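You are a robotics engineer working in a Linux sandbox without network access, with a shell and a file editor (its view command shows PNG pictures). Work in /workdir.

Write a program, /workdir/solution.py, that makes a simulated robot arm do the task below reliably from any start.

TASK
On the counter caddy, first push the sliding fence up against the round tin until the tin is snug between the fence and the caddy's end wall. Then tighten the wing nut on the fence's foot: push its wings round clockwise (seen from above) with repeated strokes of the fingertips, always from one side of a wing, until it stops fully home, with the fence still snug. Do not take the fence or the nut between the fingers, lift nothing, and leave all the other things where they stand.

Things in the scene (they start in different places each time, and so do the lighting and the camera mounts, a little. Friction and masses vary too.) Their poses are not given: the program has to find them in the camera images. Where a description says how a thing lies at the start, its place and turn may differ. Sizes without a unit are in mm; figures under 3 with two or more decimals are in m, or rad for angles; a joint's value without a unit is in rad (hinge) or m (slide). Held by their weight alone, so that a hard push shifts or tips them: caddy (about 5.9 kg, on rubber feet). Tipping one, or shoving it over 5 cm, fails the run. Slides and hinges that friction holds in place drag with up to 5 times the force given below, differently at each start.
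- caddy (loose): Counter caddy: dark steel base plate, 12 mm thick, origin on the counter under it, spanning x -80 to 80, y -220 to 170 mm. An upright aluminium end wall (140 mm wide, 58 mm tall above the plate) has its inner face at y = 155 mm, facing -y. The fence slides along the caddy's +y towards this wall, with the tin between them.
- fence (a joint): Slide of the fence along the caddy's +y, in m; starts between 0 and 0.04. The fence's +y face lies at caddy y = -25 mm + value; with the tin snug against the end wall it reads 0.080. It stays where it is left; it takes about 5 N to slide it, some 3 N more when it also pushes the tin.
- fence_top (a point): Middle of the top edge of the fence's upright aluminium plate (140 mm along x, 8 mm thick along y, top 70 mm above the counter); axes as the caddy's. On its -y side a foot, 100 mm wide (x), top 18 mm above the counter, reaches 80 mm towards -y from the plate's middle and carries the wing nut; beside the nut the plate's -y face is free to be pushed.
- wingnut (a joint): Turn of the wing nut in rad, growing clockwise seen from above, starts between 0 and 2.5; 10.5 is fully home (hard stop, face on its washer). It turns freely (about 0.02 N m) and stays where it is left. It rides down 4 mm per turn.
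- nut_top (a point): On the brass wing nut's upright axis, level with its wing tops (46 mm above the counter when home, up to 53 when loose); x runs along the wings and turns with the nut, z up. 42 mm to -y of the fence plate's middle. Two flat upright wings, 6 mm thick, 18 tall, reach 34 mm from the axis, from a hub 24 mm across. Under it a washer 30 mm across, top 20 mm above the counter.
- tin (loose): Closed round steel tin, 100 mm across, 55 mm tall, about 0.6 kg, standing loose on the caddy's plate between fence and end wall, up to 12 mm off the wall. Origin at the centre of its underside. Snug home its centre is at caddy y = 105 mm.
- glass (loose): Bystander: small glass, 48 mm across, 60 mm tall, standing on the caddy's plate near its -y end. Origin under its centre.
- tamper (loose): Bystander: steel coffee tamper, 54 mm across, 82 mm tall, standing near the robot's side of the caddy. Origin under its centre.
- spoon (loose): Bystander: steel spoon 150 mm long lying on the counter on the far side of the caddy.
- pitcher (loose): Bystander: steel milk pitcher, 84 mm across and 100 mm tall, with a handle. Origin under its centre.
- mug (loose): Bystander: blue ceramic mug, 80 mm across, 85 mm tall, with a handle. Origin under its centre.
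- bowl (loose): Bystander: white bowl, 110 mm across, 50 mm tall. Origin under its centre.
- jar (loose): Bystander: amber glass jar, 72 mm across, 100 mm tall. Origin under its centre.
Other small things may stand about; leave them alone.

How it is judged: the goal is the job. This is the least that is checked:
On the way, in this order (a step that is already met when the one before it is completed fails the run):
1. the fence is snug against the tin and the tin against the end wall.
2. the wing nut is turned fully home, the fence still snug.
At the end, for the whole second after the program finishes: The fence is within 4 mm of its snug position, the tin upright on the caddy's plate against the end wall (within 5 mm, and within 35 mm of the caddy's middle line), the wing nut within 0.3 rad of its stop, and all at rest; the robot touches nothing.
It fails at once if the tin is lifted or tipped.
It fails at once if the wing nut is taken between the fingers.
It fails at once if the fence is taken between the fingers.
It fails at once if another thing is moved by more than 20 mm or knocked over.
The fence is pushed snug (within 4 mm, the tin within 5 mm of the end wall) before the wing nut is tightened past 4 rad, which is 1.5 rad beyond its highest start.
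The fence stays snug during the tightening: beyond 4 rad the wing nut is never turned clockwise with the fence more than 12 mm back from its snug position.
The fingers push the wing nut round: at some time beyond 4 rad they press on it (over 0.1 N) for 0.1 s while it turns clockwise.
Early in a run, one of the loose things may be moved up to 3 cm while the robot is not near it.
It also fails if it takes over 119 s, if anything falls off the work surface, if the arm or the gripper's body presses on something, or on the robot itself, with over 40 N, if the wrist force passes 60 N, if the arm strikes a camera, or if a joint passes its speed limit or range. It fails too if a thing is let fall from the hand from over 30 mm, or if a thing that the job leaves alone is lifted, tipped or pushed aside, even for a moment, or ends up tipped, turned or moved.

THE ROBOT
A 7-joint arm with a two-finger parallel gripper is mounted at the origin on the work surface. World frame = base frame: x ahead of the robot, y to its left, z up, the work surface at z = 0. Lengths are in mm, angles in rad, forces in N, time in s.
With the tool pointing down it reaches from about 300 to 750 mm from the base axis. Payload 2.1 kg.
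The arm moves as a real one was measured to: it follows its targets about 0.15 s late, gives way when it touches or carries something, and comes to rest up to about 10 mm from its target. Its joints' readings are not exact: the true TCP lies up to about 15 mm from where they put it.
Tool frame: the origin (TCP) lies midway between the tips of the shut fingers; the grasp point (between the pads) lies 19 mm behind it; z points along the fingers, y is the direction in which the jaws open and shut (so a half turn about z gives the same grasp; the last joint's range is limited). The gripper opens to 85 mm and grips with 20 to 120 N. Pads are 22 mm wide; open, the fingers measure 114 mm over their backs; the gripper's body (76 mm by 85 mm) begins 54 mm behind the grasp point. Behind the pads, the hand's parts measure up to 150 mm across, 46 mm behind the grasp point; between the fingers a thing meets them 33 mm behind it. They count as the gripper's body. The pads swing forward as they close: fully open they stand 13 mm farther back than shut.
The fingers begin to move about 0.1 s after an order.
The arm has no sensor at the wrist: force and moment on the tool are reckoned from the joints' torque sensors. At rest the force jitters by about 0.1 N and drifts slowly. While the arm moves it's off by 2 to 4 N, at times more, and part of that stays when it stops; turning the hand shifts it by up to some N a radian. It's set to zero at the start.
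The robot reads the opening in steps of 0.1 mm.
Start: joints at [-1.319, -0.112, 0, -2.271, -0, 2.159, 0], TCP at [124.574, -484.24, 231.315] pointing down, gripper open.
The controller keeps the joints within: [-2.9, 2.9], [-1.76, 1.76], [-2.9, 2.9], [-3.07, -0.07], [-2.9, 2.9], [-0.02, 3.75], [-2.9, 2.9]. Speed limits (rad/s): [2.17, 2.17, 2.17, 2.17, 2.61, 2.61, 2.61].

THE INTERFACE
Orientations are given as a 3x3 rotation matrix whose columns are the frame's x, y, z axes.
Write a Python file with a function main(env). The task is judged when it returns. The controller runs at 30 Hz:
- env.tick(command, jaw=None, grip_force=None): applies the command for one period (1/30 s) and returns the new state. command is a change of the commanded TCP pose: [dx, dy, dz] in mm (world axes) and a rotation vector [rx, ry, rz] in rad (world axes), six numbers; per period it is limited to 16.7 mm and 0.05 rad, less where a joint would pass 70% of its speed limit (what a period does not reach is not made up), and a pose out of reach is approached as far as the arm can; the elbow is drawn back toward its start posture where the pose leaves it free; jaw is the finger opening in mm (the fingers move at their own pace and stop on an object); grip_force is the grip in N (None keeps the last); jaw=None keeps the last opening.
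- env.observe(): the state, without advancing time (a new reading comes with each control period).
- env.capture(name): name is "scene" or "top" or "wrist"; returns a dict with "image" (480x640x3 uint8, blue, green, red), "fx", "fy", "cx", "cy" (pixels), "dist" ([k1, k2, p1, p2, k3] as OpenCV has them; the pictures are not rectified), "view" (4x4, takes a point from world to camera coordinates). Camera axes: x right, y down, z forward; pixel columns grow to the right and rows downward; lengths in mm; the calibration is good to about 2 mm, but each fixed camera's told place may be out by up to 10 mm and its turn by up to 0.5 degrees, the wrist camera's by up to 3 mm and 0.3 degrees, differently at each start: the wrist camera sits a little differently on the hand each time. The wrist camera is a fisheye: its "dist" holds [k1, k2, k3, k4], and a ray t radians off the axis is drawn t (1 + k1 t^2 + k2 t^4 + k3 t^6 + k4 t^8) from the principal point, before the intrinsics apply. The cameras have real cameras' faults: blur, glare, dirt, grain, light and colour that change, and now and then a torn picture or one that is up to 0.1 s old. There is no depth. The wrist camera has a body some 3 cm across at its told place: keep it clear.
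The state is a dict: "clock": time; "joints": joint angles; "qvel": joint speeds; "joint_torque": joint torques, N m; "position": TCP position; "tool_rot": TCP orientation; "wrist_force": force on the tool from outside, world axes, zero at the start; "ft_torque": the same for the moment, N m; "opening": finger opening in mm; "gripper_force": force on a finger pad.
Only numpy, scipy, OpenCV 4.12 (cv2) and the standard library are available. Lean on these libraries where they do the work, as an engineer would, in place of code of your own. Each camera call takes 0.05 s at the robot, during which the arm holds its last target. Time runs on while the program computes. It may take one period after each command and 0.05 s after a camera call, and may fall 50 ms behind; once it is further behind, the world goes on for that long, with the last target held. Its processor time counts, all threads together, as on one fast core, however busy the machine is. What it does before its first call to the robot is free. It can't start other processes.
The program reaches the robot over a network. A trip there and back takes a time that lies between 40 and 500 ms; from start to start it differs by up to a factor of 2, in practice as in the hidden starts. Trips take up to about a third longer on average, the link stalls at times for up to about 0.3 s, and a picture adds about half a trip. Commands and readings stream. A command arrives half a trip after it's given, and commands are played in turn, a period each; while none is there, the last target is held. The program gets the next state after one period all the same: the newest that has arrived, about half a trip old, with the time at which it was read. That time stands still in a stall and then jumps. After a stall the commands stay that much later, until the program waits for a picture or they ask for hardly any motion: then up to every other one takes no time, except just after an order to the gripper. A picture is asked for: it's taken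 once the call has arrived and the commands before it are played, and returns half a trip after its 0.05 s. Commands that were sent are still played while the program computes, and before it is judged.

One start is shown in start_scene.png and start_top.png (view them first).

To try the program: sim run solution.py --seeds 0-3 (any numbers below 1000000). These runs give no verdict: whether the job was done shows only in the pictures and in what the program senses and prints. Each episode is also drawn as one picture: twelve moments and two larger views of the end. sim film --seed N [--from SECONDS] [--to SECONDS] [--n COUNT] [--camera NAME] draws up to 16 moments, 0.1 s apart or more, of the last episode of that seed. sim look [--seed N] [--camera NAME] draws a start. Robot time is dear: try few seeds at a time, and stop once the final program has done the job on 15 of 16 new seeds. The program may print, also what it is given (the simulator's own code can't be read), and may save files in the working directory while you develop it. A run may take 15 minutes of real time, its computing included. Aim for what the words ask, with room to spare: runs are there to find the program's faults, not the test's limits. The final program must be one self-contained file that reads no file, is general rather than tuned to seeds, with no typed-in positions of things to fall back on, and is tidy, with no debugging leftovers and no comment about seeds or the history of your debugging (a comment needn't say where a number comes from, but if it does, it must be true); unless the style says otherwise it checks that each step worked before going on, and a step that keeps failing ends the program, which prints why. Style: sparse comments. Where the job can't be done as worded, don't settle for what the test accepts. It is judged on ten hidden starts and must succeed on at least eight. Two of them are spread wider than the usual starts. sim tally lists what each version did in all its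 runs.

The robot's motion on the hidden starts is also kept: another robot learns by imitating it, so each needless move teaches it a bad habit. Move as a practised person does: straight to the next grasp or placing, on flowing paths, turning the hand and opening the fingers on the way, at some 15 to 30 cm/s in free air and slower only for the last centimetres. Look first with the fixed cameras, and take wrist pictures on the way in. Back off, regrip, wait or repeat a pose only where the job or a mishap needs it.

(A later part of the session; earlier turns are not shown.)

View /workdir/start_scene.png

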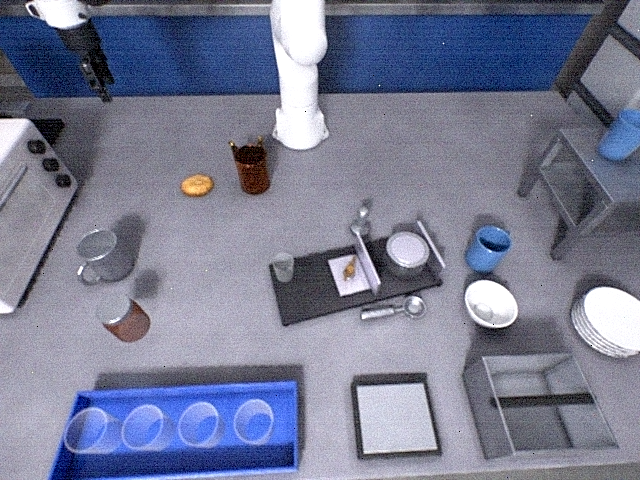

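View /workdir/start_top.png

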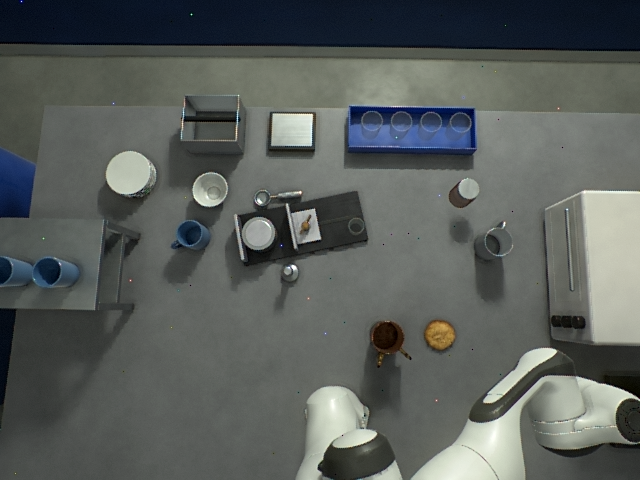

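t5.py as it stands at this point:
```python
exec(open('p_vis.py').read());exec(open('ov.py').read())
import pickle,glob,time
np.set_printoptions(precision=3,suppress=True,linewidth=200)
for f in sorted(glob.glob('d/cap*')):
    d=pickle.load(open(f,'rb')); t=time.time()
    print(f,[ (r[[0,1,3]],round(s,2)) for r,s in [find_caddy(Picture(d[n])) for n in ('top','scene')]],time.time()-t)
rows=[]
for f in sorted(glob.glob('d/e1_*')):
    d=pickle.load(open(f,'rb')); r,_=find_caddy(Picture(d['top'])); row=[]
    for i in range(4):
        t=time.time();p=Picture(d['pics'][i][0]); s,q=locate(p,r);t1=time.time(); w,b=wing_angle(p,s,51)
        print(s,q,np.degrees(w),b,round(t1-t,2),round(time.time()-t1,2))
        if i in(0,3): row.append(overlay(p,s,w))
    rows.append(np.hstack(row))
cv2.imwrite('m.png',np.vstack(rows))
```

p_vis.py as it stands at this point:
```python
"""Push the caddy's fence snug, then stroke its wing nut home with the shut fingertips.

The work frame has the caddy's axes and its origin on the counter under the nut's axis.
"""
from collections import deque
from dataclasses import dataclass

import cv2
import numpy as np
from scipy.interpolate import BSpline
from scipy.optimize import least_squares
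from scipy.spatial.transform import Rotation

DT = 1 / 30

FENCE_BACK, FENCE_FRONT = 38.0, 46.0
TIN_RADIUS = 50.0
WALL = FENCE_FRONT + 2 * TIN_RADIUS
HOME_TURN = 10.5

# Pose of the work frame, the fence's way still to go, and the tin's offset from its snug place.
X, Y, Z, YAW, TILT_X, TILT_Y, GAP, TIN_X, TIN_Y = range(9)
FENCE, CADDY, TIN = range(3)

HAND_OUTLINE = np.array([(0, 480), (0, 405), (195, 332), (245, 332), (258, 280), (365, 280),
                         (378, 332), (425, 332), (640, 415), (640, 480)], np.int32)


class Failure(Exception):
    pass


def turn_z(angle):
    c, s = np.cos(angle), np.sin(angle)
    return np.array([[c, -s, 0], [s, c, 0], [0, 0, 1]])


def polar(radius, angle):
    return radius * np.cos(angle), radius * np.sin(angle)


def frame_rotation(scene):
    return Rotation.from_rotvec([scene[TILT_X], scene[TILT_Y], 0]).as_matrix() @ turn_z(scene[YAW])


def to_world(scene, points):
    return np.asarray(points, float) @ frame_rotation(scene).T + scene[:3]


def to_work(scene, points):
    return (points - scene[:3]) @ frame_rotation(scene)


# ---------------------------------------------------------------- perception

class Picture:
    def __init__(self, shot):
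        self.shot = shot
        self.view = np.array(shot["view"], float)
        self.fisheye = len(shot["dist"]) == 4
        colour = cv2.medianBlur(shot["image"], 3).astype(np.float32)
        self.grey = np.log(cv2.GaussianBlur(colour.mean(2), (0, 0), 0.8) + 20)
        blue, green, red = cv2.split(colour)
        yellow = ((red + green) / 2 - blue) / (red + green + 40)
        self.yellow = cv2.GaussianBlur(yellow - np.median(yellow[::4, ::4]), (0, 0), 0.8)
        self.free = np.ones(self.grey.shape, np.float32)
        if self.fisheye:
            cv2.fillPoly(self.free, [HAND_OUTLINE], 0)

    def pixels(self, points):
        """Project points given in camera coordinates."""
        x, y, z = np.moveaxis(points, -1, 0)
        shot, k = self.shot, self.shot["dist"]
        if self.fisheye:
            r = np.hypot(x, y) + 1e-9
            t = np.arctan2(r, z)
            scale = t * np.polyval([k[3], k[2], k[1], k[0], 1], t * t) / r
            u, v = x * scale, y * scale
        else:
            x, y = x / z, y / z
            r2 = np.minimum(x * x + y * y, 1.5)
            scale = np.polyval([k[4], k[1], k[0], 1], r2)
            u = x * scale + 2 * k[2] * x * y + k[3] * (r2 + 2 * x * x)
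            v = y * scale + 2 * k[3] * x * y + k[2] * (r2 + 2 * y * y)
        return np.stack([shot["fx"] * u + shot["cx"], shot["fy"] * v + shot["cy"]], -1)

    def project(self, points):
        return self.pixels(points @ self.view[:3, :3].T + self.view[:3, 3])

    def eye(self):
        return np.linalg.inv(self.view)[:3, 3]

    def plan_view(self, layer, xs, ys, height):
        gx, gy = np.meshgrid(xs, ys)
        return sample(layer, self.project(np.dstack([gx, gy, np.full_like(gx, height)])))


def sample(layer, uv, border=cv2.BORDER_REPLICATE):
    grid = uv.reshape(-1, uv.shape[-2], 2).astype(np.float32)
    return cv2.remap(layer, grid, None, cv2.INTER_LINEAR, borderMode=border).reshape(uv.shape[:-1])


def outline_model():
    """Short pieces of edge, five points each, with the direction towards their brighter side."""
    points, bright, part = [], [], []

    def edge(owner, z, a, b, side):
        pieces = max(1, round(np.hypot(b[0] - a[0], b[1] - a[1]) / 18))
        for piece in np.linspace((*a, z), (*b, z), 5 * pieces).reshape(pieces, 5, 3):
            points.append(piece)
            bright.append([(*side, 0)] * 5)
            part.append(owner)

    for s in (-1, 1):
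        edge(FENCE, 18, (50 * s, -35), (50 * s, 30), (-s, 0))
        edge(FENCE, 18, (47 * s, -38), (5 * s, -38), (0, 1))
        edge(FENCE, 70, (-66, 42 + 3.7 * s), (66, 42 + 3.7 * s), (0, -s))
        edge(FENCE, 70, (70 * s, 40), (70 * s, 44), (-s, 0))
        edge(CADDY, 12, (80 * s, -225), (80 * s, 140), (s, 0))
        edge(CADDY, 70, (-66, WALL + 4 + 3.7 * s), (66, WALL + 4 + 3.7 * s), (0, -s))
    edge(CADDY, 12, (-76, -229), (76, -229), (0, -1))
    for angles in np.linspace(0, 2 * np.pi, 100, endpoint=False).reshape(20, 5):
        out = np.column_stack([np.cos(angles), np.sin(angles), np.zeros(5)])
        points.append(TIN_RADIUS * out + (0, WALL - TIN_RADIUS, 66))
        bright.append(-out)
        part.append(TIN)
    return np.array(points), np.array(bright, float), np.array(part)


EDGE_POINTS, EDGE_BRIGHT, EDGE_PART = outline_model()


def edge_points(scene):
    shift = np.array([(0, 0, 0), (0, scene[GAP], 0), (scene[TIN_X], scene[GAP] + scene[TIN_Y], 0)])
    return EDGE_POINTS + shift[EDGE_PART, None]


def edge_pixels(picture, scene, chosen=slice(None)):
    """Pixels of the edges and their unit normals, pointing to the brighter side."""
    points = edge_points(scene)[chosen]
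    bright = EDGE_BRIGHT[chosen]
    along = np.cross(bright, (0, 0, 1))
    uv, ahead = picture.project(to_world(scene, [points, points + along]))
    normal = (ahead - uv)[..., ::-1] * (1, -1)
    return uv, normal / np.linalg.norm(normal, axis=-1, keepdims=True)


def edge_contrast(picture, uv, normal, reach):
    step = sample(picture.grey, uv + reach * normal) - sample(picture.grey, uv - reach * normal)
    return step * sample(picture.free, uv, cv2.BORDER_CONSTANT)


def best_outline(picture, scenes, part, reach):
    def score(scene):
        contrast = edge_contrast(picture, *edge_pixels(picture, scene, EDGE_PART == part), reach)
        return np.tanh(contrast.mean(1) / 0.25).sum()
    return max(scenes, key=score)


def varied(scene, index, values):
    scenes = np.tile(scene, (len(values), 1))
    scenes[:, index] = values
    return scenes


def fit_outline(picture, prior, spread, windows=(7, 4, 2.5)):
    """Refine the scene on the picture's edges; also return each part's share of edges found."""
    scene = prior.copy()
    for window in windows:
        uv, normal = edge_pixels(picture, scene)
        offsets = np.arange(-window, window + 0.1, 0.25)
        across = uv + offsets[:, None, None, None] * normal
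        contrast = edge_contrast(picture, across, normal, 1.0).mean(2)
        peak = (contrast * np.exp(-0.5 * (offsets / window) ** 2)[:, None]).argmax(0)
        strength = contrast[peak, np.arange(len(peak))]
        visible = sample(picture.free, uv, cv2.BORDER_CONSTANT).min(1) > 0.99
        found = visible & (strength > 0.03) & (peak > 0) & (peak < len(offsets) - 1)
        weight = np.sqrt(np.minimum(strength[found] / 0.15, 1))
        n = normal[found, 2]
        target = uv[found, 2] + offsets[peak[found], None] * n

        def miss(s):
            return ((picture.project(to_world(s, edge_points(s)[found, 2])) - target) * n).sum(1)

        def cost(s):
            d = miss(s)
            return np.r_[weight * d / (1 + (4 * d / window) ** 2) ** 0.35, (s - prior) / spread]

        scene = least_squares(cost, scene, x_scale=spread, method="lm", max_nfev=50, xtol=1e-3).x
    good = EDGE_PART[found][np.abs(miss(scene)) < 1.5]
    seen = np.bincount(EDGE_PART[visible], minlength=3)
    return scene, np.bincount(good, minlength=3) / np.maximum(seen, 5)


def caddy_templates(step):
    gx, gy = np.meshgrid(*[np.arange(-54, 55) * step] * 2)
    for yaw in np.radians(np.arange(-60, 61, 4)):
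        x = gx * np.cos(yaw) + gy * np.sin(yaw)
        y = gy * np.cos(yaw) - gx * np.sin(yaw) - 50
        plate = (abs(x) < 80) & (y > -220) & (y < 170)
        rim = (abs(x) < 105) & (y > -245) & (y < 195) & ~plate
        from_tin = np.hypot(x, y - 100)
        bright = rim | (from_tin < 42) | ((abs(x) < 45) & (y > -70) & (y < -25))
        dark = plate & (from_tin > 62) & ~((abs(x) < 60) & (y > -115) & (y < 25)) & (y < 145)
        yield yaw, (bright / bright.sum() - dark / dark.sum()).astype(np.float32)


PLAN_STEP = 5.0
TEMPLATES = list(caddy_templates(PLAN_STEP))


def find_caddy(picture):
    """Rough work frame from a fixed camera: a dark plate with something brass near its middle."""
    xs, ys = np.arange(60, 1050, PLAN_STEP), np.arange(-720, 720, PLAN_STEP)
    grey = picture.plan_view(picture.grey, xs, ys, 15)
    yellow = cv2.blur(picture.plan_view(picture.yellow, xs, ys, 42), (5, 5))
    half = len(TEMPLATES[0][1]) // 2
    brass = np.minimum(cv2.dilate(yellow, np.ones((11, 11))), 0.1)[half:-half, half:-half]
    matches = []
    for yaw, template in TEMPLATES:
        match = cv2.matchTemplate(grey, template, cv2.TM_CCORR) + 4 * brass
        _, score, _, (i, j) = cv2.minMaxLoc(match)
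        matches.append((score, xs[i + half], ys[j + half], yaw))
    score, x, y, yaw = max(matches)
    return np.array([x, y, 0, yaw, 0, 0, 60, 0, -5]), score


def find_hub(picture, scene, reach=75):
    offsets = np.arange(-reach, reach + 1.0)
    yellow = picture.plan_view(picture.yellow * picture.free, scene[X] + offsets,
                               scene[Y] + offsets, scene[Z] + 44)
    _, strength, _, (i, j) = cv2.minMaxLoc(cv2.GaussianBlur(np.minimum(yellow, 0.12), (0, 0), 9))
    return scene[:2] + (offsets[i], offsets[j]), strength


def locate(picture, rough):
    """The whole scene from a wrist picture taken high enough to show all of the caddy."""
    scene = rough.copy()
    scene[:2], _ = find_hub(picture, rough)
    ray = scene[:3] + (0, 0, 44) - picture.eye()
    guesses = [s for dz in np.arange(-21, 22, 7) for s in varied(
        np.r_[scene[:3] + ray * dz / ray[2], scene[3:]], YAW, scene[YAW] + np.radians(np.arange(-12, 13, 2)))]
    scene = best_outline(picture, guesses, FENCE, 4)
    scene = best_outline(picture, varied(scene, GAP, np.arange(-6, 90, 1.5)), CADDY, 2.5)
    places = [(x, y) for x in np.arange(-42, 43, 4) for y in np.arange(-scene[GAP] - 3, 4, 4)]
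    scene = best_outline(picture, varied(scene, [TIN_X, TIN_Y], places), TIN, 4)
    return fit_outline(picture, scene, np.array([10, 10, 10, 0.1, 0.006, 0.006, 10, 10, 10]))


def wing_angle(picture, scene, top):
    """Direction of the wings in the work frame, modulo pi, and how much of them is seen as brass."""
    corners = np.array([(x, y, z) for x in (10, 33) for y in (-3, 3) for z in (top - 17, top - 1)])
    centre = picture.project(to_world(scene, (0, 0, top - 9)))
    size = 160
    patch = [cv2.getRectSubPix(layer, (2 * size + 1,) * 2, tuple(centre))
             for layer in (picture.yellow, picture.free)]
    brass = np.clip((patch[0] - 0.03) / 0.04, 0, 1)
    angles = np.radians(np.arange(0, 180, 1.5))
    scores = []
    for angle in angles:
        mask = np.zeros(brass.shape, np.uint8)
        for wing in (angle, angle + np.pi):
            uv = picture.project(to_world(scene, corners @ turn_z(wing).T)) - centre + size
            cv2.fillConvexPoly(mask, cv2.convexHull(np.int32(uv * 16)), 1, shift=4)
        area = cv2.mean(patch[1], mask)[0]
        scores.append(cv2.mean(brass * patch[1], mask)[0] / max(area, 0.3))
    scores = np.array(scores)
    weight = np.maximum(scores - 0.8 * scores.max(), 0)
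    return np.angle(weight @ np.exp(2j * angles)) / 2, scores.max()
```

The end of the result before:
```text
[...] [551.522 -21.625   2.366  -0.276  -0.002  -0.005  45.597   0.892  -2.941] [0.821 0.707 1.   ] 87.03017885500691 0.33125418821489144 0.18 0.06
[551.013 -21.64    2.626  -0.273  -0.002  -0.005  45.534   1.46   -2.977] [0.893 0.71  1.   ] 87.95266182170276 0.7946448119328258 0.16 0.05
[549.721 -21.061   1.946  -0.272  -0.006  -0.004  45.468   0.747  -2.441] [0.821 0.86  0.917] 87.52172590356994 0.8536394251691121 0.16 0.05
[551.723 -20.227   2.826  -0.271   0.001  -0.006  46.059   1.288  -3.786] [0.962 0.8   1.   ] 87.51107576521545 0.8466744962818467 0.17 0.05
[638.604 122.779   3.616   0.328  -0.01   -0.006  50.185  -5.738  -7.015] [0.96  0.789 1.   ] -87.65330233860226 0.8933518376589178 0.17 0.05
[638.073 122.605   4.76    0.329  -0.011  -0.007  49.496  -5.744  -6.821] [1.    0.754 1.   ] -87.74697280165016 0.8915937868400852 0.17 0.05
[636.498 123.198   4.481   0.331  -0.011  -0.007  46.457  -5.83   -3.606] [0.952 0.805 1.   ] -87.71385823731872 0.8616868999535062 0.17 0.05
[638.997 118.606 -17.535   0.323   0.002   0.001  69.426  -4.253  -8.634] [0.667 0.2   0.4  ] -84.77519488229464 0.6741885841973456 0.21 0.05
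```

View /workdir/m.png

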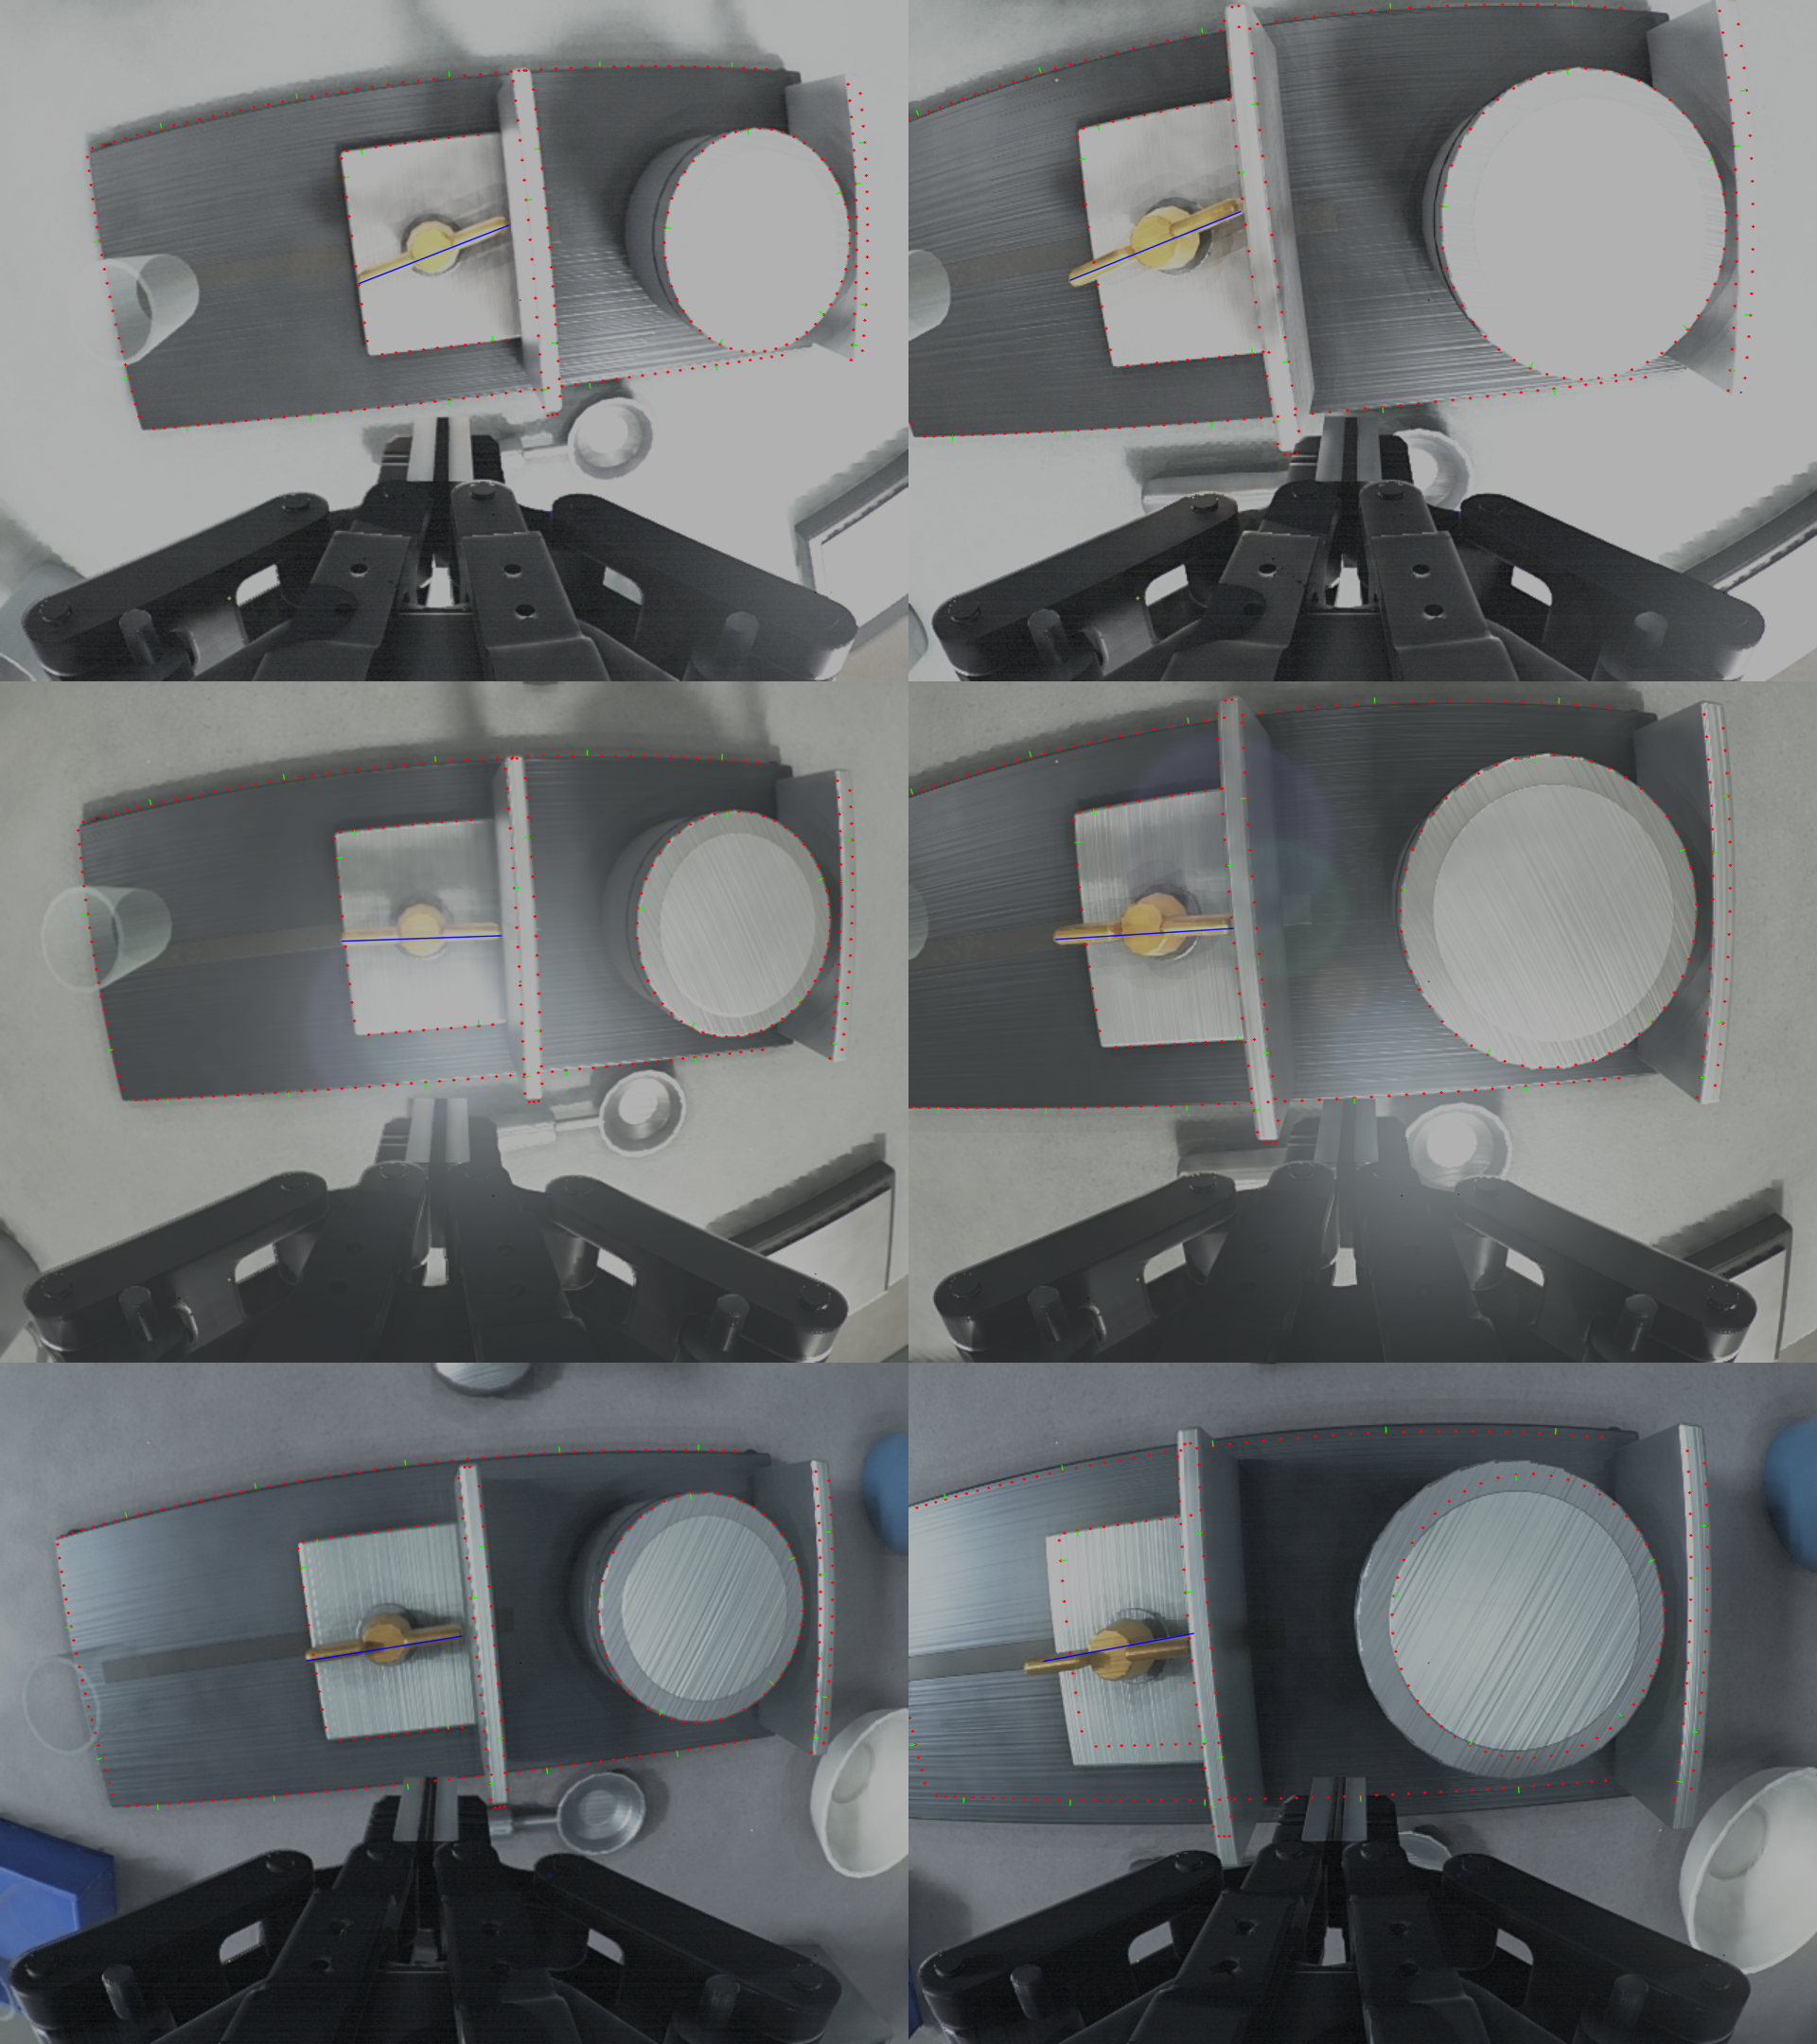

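```bash
cd /workdir; cat > t6.py <<'E'
exec(open('p_vis.py').read())
import pickle,glob
np.set_printoptions(precision=2,suppress=True,linewidth=200)
d=pickle.load(open('d/e1_1246.pkl','rb'));c,s,_=d['pics'][4];p=Picture(c)
T=np.eye(4);T[:3,:3]=s['tool_rot'];T[:3,3]=s['position'];print(c['view']@T)
for q in [(-11,0,0),(-11,7,0),(-11,-7,0),(-11,0,-37.5),(-11,7,-37.5),(-11,-7,-37.5),(-11,0,-35),(-7.5,14.5,-4),(-7.5,-14.5,-4)]:
    print(q,p.project(s['tool_rot']@q+s['position']))
# open fingers in the 10 start pictures
ims=[cv2.resize(np.hstack([pickle.load(open(f,'rb'))['wrist']['image'][285:400,a:a+110] for a in (95,405)]),None,fx=3,fy=3) for f in sorted(glob.glob('d/cap*'))[:6]]
cv2.imwrite('m.png',np.vstack([np.hstack(ims[:3]),np.hstack(ims[3:])]))
# 2D contact model
half=np.array([(11,0),(11,7),(7.5,14.5),(-7.5,14.5),(-11,7),(-11,0)],float)
def dense(P): return np.vstack([np.linspace(P[i],P[(i+1)%len(P)],12) for i in range(len(P))])
A=dense(half);B=-A
def dist(P,w):
    u=P@np.array([np.cos(w),np.sin(w)]);v=P@np.array([-np.sin(w),np.cos(w)])
    return np.hypot(u-np.clip(u,0,31),v).min()-3
for r in (26,29,32,35,38,41,44):
  out=[]
  for dl in (-60,-40,-20,0,20,40,60,75):
    # finger on +x axis, moving clockwise; hand turned dl from the radial
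    R=turn_z(np.radians(dl))[:2,:2];a=A@R.T+(r,0);b=B@R.T+(r,0)
    w=-1.5
    while w<0 and min(dist(a,w),dist(b,w))>0:w+=.005
    hub=min(np.hypot(*a.T).min(),np.hypot(*b.T).min())-12
    out.append('%3d:%4.0f o%4.1f h%4.1f'%(dl,np.degrees(w),dist(a,w),hub))
  print(r,' |'.join(out))
E
python3 t6.py
```

View /workdir/m.png

```text
[[ -0.    -1.    -0.    -3.  ]
 [  0.96  -0.    -0.26  27.81]
 [  0.26  -0.     0.96 154.46]
 [  0.     0.     0.     1.  ]]
(-11, 0, 0) [311.28 286.85]
(-11, 7, 0) [292.04 286.76]
(-11, -7, 0) [330.56 286.87]
(-11, 0, -37.5) [308.91 336.11]
(-11, 7, -37.5) [284.02 335.87]
(-11, -7, -37.5) [333.86 336.13]
(-11, 0, -35) [309.1  331.98]
(-7.5, 14.5, -4) [270.74 299.72]
(-7.5, -14.5, -4) [351.68 299.99]
26 -60: -46 o13.2 h-2.3 |-40: -44 o14.2 h 0.2 |-20: -48 o11.1 h 1.6 |  0: -45 o 7.7 h 3.0 | 20: -40 o 4.1 h 1.6 | 40: -36 o 1.6 h 0.2 | 60: -34 o-0.1 h-2.3 | 75: -38 o-0.0 h-1.4
29 -60: -41 o12.6 h 0.7 |-40: -38 o14.3 h 3.1 |-20: -42 o12.2 h 4.5 |  0: -40 o 8.7 h 6.0 | 20: -36 o 5.0 h 4.5 | 40: -32 o 2.0 h 3.1 | 60: -29 o 0.0 h 0.7 | 75: -32 o-0.1 h 1.5
32 -60: -37 o12.7 h 3.7 |-40: -34 o14.4 h 6.0 |-20: -36 o12.9 h 7.5 |  0: -36 o 9.5 h 9.0 | 20: -32 o 5.4 h 7.5 | 40: -29 o 2.3 h 6.0 | 60: -26 o 0.1 h 3.7 | 75: -28 o-0.1 h 4.4
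35 -60: -33 o13.4 h 6.7 |-40: -31 o14.5 h 8.9 |-20: -32 o13.4 h10.4 |  0: -33 o10.2 h12.0 | 20: -28 o 5.4 h10.4 | 40: -25 o 2.1 h 8.9 | 60: -23 o 0.0 h 6.7 | 75: -25 o-0.0 h 7.4
38 -60: -30 o14.5 h 9.7 |-40: -27 o14.4 h11.8 |-20: -29 o13.7 h13.4 |  0: -28 o 9.7 h15.0 | 20: -24 o 4.8 h13.4 | 40: -21 o 0.8 h11.8 | 60: -21 o-0.0 h 9.7 | 75: -23 o-0.1 h10.3
41 -60: -24 o14.4 h12.7 |-40: -23 o14.4 h14.7 |-20: -26 o14.0 h16.4 |  0: -21 o 8.0 h18.0 | 20: -17 o 2.6 h16.4 | 40: -16 o-0.0 h14.7 | 60: -18 o-0.1 h12.7 | 75: -20 o-0.1 h13.3
44 -60: -18 o14.4 h15.7 |-40: -19 o14.4 h17.6 |-20: -21 o12.4 h19.4 |  0: -14 o 5.1 h21.0 | 20:  -8 o-0.0 h19.4 | 40: -10 o-0.1 h17.6 | 60: -14 o-0.1 h15.7 | 75: -16 o-0.1 h16.3
```

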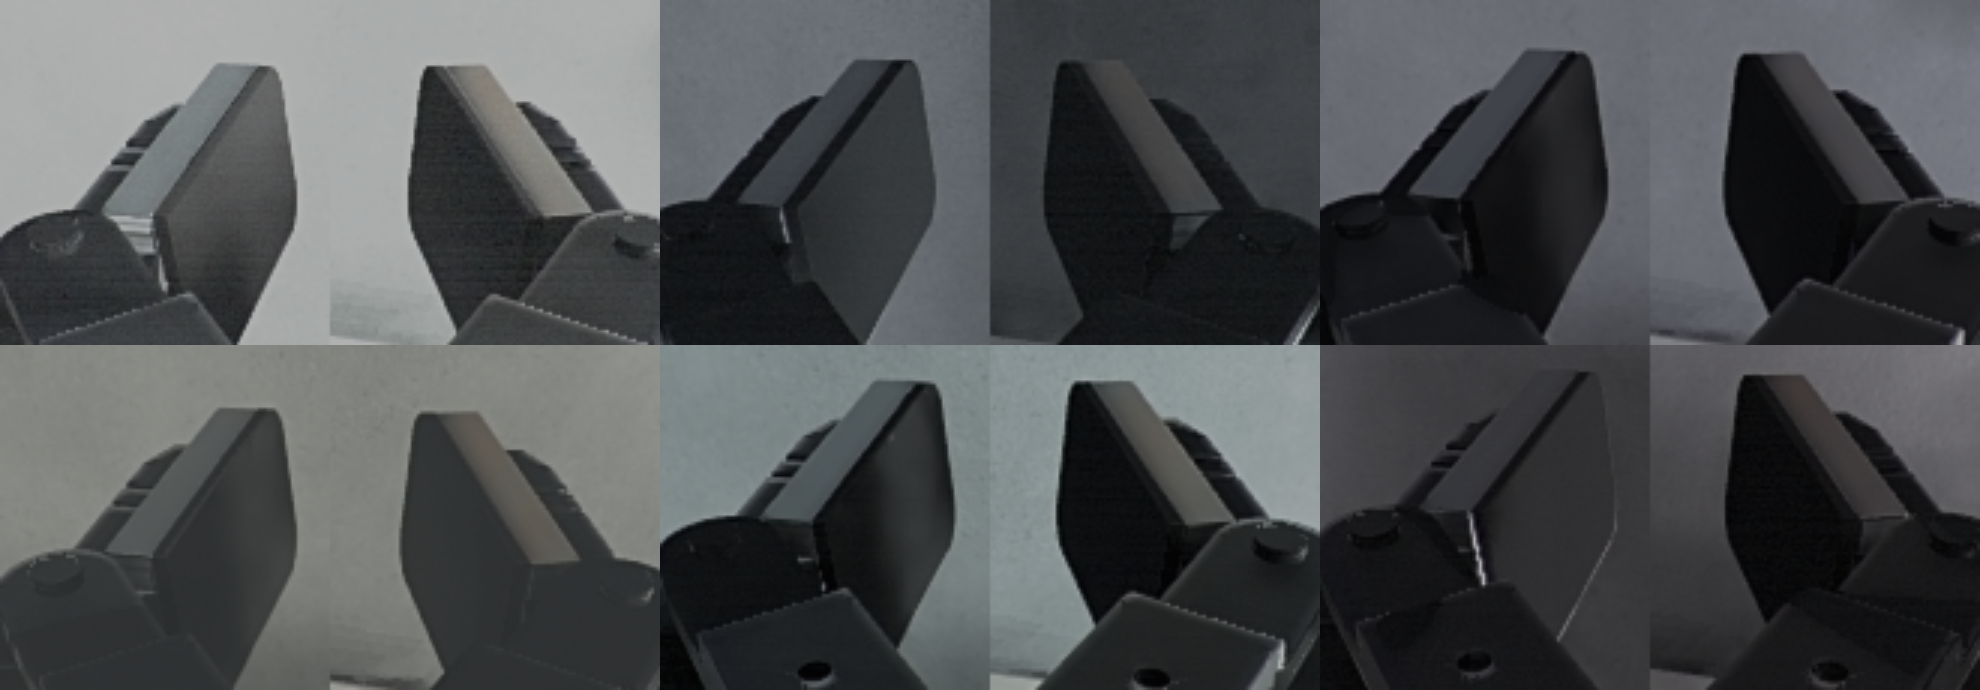

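```bash
cd /workdir; python3 - <<'E'
s=open('p_vis.py').read()
s=s.replace("The work frame has the caddy's axes and its origin on the counter under the nut's axis.",
"The work frame has the caddy's axes. Its origin lies on the counter, under the place where the\nnut's axis stands once the fence is snug.")
s=s.replace("from dataclasses import dataclass\n","")
s=s.replace("HOME_TURN = 10.5\n","""HOME_TURN = 10.5

FINGER_BACK = 14.5
LEAN = np.radians(10)
PUSH_X, PUSH_Z = 56.0, 42.0
STROKE_Z, HOP_Z, LOOK_Z = 34.0, 68.0, 160.0
WING_LEAD = np.radians(33)
STROKE_END = np.radians(-197)
HOME_WING = -np.pi - HOME_TURN % np.pi
""")
s=s.replace("""    shift = np.array([(0, 0, 0), (0, scene[GAP], 0), (scene[TIN_X], scene[GAP] + scene[TIN_Y], 0)])""",
"""    shift = np.array([(0, -scene[GAP], 0), (0, 0, 0), (scene[TIN_X], scene[TIN_Y], 0)])""")
s=s.replace("""    edge(CADDY, 12, (-76, -229), (76, -229), (0, -1))
""","""        edge(CADDY, 12, (68 * s, WALL), (40 * s, WALL), (0, 1))
    edge(CADDY, 12, (-76, -229), (76, -229), (0, -1))
""")
s=s.replace("""def best_outline(picture, scenes, part, reach):
    def score(scene):
        contrast = edge_contrast(picture, *edge_pixels(picture, scene, EDGE_PART == part), reach)
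""","""def best_outline(picture, scenes, parts, reach):
    chosen = np.isin(EDGE_PART, parts)

    def score(scene):
        contrast = edge_contrast(picture, *edge_pixels(picture, scene, chosen), reach)
""")
s=s.replace("""def fit_outline(""","""def shifted(scene, reach, step):
    offsets = np.arange(-reach, reach + 0.1, step)
    return varied(scene, [X, Y], [scene[:2] + (x, y) for x in offsets for y in offsets])


def nut_axis(scene, z=0.0):
    return to_world(scene, (0, -scene[GAP], z))


def with_nut_at(scene, point, z=0.0):
    return np.r_[scene[:3] + point - nut_axis(scene, z), scene[3:]]


def fit_outline(""")
a=s.index("    score, x, y, yaw = max(matches)"); b=s.index("def wing_angle")
s=s[:a]+'''    score, x, y, yaw = max(matches)
    if score < 0.6:
        return None
    scene = with_nut_at(np.array([0, 0, 0, yaw, 0, 0, 60, 0, -5]), (x, y, 0))
    return centred_on_hub(picture, scene, 45)


def centred_on_hub(picture, scene, reach):
    x, y, z = nut_axis(scene, 44)
    offsets = np.arange(-reach, reach + 1.0)
    yellow = picture.plan_view(picture.yellow * picture.free, x + offsets, y + offsets, z)
    i, j = cv2.minMaxLoc(cv2.GaussianBlur(np.clip(yellow, 0, 0.12), (0, 0), 9))[3]
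    return with_nut_at(scene, (x + offsets[i], y + offsets[j], z), 44)


def locate(picture, rough):
    """The whole scene from a wrist picture taken high enough to show all of the caddy."""
    scene = centred_on_hub(picture, rough, 75)
    hub = nut_axis(scene, 44)
    ray = (hub - picture.eye()) / (hub - picture.eye())[2]
    turned = varied(scene, YAW, scene[YAW] + np.radians(np.arange(-14, 15, 2)))
    guesses = [with_nut_at(s, hub + ray * dz, 44) for s in turned for dz in range(-18, 19, 6)]
    scene = best_outline(picture, guesses, [FENCE, CADDY], 5)
    scene = best_outline(picture, shifted(scene, 6, 2), [FENCE], 3)
    guesses = [with_nut_at(s, nut_axis(scene)) for s in varied(scene, GAP, np.arange(-6, 90, 1.5))]
    scene = best_outline(picture, guesses, [CADDY], 2.5)
    places = [(x, y) for x in range(-42, 43, 4) for y in np.arange(-scene[GAP] - 3, 4, 4)]
    scene = best_outline(picture, varied(scene, [TIN_X, TIN_Y], places), [TIN], 4)
    return fit_outline(picture, scene, np.array([10, 10, 10, 0.1, 0.006, 0.006, 10, 10, 10]))


def track(picture, known):
    """Update a known scene from a close wrist picture."""
    gaps = known[GAP] + np.arange(-9, 20, 1.5)
    scene = best_outline(picture, varied(known, GAP, gaps), [FENCE], 5)
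    return fit_outline(picture, scene, np.array([1.5, 1.5, 1.5, 0.01, 0.003, 0.003, 5, 3, 3]),
                       windows=(12, 6, 3))


def camera_offset(picture, state):
    """Sideways error of the wrist camera's mount, from where it shows the shut pads."""
    def line(a, b):
        return np.column_stack([np.full(8, -11.0), np.linspace(a, b, 8)])

    points, bright = [], []
    for s in (-1, 1):
        points += [line((1.6 * s, -7), (1.6 * s, -33)), line((7 * s, -15), (7 * s, -33)),
                   line((2.5 * s, -37.5), (6 * s, -37.5)), line((8.5 * s, -13.8), (12 * s, -13.8))]
        bright += [(-s, 0), (s, 0), (0, -1), (0, -1)]
    tool_to_camera = picture.view[:3, :3] @ state["tool_rot"]
    points = np.array(points) @ tool_to_camera.T + TCP_IN_CAMERA
    steps = np.arange(-4.5, 4.6, 0.2)
    offsets = np.array([(x, y, 0) for x in steps for y in steps])
    uv = picture.pixels(points + offsets[:, None, None])
    normal = 1.5 * np.array(bright)[:, None]
    contrast = (sample(picture.grey, uv + normal) - sample(picture.grey, uv - normal)).mean(2)
    return offsets[np.tanh(contrast / 0.3).sum(1).argmax()]


'''+s[b:]
s=s.replace("centre = picture.project(to_world(scene, (0, 0, top - 9)))","centre = picture.project(nut_axis(scene, top - 9))")
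s=s.replace("uv = picture.project(to_world(scene, corners @ turn_z(wing).T)) - centre + size","box = corners @ turn_z(wing).T - (0, scene[GAP], 0)\n            uv = picture.project(to_world(scene, box)) - centre + size")
s=s.replace("HAND_OUTLINE =","TCP_IN_CAMERA = np.array([-3.0, 27.8, 154.5])\nTOOL_TO_CAMERA = Rotation.from_euler('zx', [90, 15.25], degrees=True).as_matrix()\nHAND_OUTLINE =")
s=s.replace("def camera_offset(picture, state):","def camera_offset(picture):").replace("    tool_to_camera = picture.view[:3, :3] @ state[\"tool_rot\"]\n","").replace("tool_to_camera.T","TOOL_TO_CAMERA.T")
open('p_vis.py','w').write(s)
E
cat > t5.py <<'E'
exec(open('p_vis.py').read());exec(open('ov.py').read())
import pickle,glob,time
np.set_printoptions(precision=3,suppress=True,linewidth=200)
print(TOOL_TO_CAMERA)
for f in sorted(glob.glob('d/e1_*')):
    d=pickle.load(open(f,'rb')); r=find_caddy(Picture(d['top'])); print(nut_axis(r))
    c,st,_=d['pics'][3];print(c['view'][:3,:3]@st['tool_rot'])
    for i in range(5):
        t=time.time();p=Picture(d['pics'][i][0]); o=camera_offset(p);t0=time.time();p.view[:3,3]+=o; s,q=locate(p,r) if i<4 else track(p,s);t1=time.time(); w,b=wing_angle(p,s,51)
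        print(o[:2],nut_axis(s),s[3:],q,np.degrees(w).round(1),round(b,2),round(t0-t,2),round(t1-t0,2),round(time.time()-t1,2))
E
python3 t5.py
```

```text
[[ 0.    -1.     0.   ]
 [ 0.965  0.    -0.263]
 [ 0.263  0.     0.965]]
[531. -46.   0.]
[[-0.002 -1.    -0.001]
 [ 0.964 -0.002 -0.264]
 [ 0.264 -0.001  0.964]]
[0.3 1.5] [537.441 -61.433   4.121] [-0.327 -0.008 -0.004 50.151  5.793 -1.114] [0.821 0.694 1.   ] -75.3 0.66 0.06 0.27 0.06
[0.3 1.3] [537.252 -61.615   4.55 ] [-0.325 -0.01  -0.004 50.822  6.154 -1.87 ] [0.857 0.727 1.   ] -75.6 0.66 0.06 0.23 0.07
[0.3 1.5] [535.872 -60.579   3.882] [-0.323 -0.008 -0.005 50.897  5.461 -1.343] [0.75  0.745 0.9  ] -75.2 0.6 0.06 0.23 0.06
[0.1 1.3] [538.482 -59.994   4.428] [-0.322 -0.007 -0.004 51.529  6.129 -2.242] [1.   0.76 1.  ] -77.6 0.92 0.06 0.28 0.06
[0.1 1.5] [539.187 -56.522   5.724] [-0.322 -0.007 -0.005 48.5    6.552  0.225] [0.875 0.48  0.733] 0.0 0.0 0.06 0.05 0.06
[546. -10.   0.]
[[-0.002 -1.    -0.001]
 [ 0.964 -0.002 -0.264]
 [ 0.264 -0.001  0.964]]
[-0.3  1.1] [551.11  -22.219   8.714] [ -0.279  -0.002  -0.003  51.022  -1.417 -12.704] [0.519 0.541 0.7  ] 86.3 0.25 0.06 0.39 0.1
[-0.3  1.3] [549.964 -20.958   2.401] [-0.274 -0.002 -0.005 45.683  1.237 -3.181] [0.893 0.667 1.   ] 88.0 0.79 0.06 0.34 0.1
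[-0.3  1.5] [548.453 -20.266   1.626] [-0.272 -0.006 -0.004 45.535  0.786 -2.553] [0.821 0.766 0.917] 87.5 0.85 0.06 0.34 0.11
[-0.3  1.5] [550.422 -19.599   2.424] [-0.272  0.001 -0.006 46.37   1.22  -3.965] [0.885 0.796 1.   ] 87.5 0.85 0.06 0.35 0.1
[-0.3  1.1] [550.916 -18.545   4.426] [-0.269  0.001 -0.007 48.007  1.339 -5.19 ] [1.    0.643 1.   ] 0.0 0.0 0.06 0.07 0.09
[610. 147.   0.]
[[-0.002 -1.    -0.001]
 [ 0.964 -0.002 -0.264]
 [ 0.264 -0.001  0.964]]
[-2.7  0.5] [637.542 125.261   3.699] [ 0.328 -0.01  -0.006 50.091 -5.778 -6.98 ] [0.96  0.754 1.   ] -87.7 0.89 0.06 0.29 0.09
[-2.7  0.5] [636.917 125.106   4.513] [ 0.329 -0.01  -0.006 47.427 -5.771 -4.735] [1.    0.689 1.   ] -87.7 0.89 0.06 0.3 0.09
[-2.7  0.5] [635.359 125.636   4.25 ] [  0.331  -0.011  -0.006  83.284  -5.909 -40.322] [0.952 0.744 1.   ] -87.7 0.86 0.05 0.4 0.1
[-2.7  0.5] [634.559 120.279 -15.918] [ 0.326 -0.    -0.002 68.201 -2.743 -9.185] [0.536 0.519 0.45 ] -73.8 0.56 0.06 0.4 0.11
[-2.7  0.7] [636.425 117.57  -15.699] [ 0.33   0.    -0.002 68.201 -1.481 -9.459] [0.    0.576 0.3  ] 0.0 0.0 0.06 0.07 0.1
```

```bash
cd /workdir; python3 - <<'E'
s=open('p_vis.py').read()
s=s.replace("FENCE, CADDY, TIN = range(3)","FENCE, SIDES, ENDS, TIN = range(4)")
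s=s.replace("edge(CADDY, 12, (80 * s, -225)","edge(SIDES, 12, (80 * s, -225)").replace("edge(CADDY,","edge(ENDS,")
s=s.replace("(0, 0, 0), (scene[TIN_X]","(0, 0, 0), (0, 0, 0), (scene[TIN_X]").replace("minlength=3","minlength=4")
a=s.index("def best_outline"); b=s.index("def varied")
s=s[:a]+'''def best_outline(picture, scenes, parts, reach, slack=0):
    """The scene whose edges fit best when shifted by up to `slack` pixels, and that shift."""
    chosen = np.isin(EDGE_PART, parts)
    steps = np.arange(-slack, slack + 1, 2.0)
    shifts = np.array([(u, v) for u in steps for v in steps])
    scores = []
    for scene in scenes:
        uv, normal = (a[:, ::2] for a in edge_pixels(picture, scene, chosen))
        contrast = edge_contrast(picture, uv + shifts[:, None, None], normal, reach).mean(2)
        scores.append(np.tanh(contrast / 0.3).sum(1))
    i, j = np.unravel_index(np.argmax(scores), np.shape(scores))
    return scenes[i], shifts[j]


'''+s[b:]
a=s.index("def shifted"); b=s.index("def nut_axis")
s=s[:a]+'''def moved_by_pixels(picture, scene, shift):
    uv = picture.project(nut_axis(scene, 25) + np.array([(0, 0, 0), (1, 0, 0), (0, 1, 0)]))
    return np.r_[scene[:2] + np.linalg.solve((uv[1:] - uv[0]).T, shift), scene[2:]]


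'''+s[b:]
a=s.index("    turned = varied"); b=s.index("    return fit_outline(picture, scene, np.array([10")
s=s[:a]+'''    turned = varied(scene, YAW, scene[YAW] + np.radians(np.arange(-14, 15, 2)))
    guesses = [with_nut_at(s, hub + ray * dz, 44) for s in turned for dz in range(-20, 21, 5)]
    scene = moved_by_pixels(picture, *best_outline(picture, guesses, [FENCE, SIDES], 3, slack=8))
    places = [(x, y - scene[GAP]) for x in range(-42, 43, 3) for y in range(-3, 90, 3)]
    scene, _ = best_outline(picture, varied(scene, [TIN_X, TIN_Y], places), [TIN], 3)
    to_tin = scene[GAP] + scene[TIN_Y]
    guesses = varied(scene, [GAP, TIN_Y], [(to_tin + y, -y) for y in np.arange(-3, min(45, 86 - to_tin))])
    scene, _ = best_outline(picture, [with_nut_at(s, nut_axis(scene)) for s in guesses], [ENDS], 2)
'''+s[b:]
s=s.replace("""    places = [(x, y - scene[GAP]) for x in range(-42, 43, 3) for y in range(-3, 90, 3)]
    scene, _ = best_outline(picture, varied(scene, [TIN_X, TIN_Y], places), [TIN], 3)
""","""    places = [(x, y - scene[GAP]) for x in range(-36, 37, 9) for y in range(0, 82, 9)]
    scene, shift = best_outline(picture, varied(scene, [TIN_X, TIN_Y], places), [TIN], 3, slack=8)
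    scene[[TIN_X, TIN_Y]] += in_work_plane(picture, scene, (0, WALL - TIN_RADIUS, 66), shift)
""")
s=s.replace("""    scene = moved_by_pixels(picture, *best_outline(picture, guesses, [FENCE, SIDES], 3, slack=8))
""","""    scene, shift = best_outline(picture, guesses, [FENCE, SIDES], 3, slack=8)
    scene[:3] = to_world(scene, (*in_work_plane(picture, scene, (0, -scene[GAP], 25), shift), 0))
""")
a=s.index("def moved_by_pixels"); b=s.index("def nut_axis")
s=s[:a]+'''def in_work_plane(picture, scene, point, shift):
    """The level move of a point that shifts it so in the picture."""
    uv = picture.project(to_world(scene, np.add(point, [(0, 0, 0), (1, 0, 0), (0, 1, 0)])))
    return np.linalg.solve((uv[1:] - uv[0]).T, shift)


'''+s[b:]
s=s.replace("scene = best_outline(picture, varied(known, GAP, gaps), [FENCE], 5)","scene, _ = best_outline(picture, varied(known, GAP, gaps), [FENCE], 5)")
open('p_vis.py','w').write(s)
E
cat >> t5.py <<'E'
rows=[]
for f in sorted(glob.glob('d/e1_*')):
    d=pickle.load(open(f,'rb')); r=find_caddy(Picture(d['top'])); row=[]
    for i in (1,2,3):
        p=Picture(d['pics'][i][0]); s,q=locate(p,r)
        gx,gy=np.meshgrid(np.arange(-90,90,.3),np.arange(175,110,-.3))
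        uv=p.project(to_world(s,np.dstack([gx,gy,gx*0+70]))).astype(np.float32)
        im=cv2.remap(p.shot['image'],uv,None,cv2.INTER_CUBIC)
        for y in (146,154): 
            for x in range(0,600,40): cv2.line(im,(x,int((175-y)/.3)),(x+8,int((175-y)/.3)),(0,0,255))
        row.append(im)
    rows.append(np.hstack(row))
cv2.imwrite('m.png',np.vstack(rows))
E
python3 t5.py | grep -v '^\[\[\|^ \['
```

View /workdir/m.png

```text
[531. -46.   0.]
[0.3 1.5] [537.435 -61.424   4.128] [-0.327 -0.008 -0.004 50.165  5.821 -1.111] [0.821 0.75  0.615 1.   ] -75.3 0.66 0.06 0.69 0.08
[0.3 1.3] [537.247 -61.591   4.509] [-0.324 -0.009 -0.004 50.582  6.204 -1.654] [0.857 0.85  0.577 1.   ] -75.6 0.66 0.06 0.73 0.09
[0.3 1.5] [535.858 -60.582   3.893] [-0.323 -0.009 -0.005 50.999  5.507 -1.444] [0.786 0.714 0.833 0.9  ] -75.3 0.6 0.07 0.79 0.09
[0.1 1.3] [538.525 -60.046   4.5  ] [-0.323 -0.007 -0.005 51.46   5.83  -2.083] [0.96  0.879 0.389 1.   ] -77.5 0.92 0.06 0.79 0.09
[0.1 1.5] [539.16  -56.4     5.823] [-0.322 -0.006 -0.006 48.294  6.503  0.349] [0.875 0.6   0.    0.733] 0.0 0.0 0.06 0.06 0.08
[546. -10.   0.]
[-0.3  1.1] [550.626 -21.041   2.274] [-0.277 -0.002 -0.004 45.703  0.693 -3.062] [0.821 0.694 0.615 1.   ] 87.1 0.33 0.05 0.56 0.06
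[-0.3  1.3] [549.922 -20.949   2.42 ] [-0.273 -0.002 -0.005 45.675  1.318 -3.181] [0.893 0.7   0.615 1.   ] 88.0 0.79 0.05 0.59 0.05
[-0.3  1.5] [548.44  -20.288   1.627] [-0.272 -0.006 -0.004 45.742  0.767 -2.726] [0.821 0.857 0.667 0.917] 87.5 0.85 0.05 0.6 0.05
[-0.3  1.5] [550.295 -19.947   2.231] [-0.269  0.002 -0.005 46.893  1.653 -4.04 ] [0.808 0.806 0.778 1.   ] 87.4 0.86 0.05 0.53 0.05
[-0.3  1.1] [550.94  -18.62    4.222] [-0.267  0.002 -0.007 48.137  1.492 -5.151] [1.   0.65 0.75 1.  ] 0.0 0.0 0.04 0.04 0.05
[610. 147.   0.]
[-2.7  0.5] [637.54  125.283   3.583] [ 0.328 -0.01  -0.006 49.558 -5.773 -6.421] [0.96  0.971 0.385 1.   ] -87.7 0.89 0.05 0.52 0.05
[-2.7  0.5] [636.909 125.151   4.657] [ 0.329 -0.011 -0.007 44.57  -5.78  -1.984] [1.  1.  0.5 1. ] -87.7 0.89 0.06 0.56 0.05
[-2.7  0.5] [635.383 125.559   4.399] [ 0.331 -0.012 -0.007 47.171 -5.911 -4.249] [0.952 0.97  0.167 1.   ] -87.7 0.86 0.05 0.45 0.05
[-2.7  0.5] [637.604 127.288   5.586] [ 0.331 -0.007 -0.006 50.5   -6.053 -7.985] [0.92  1.    0.556 1.   ] -88.2 0.8 0.05 0.46 0.05
[-2.7  0.7] [636.749 129.099   6.84 ] [ 0.333 -0.007 -0.006 50.5   -5.535 -7.63 ] [0.    1.    0.692 1.   ] 0.0 0.0 0.05 0.04 0.05
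```

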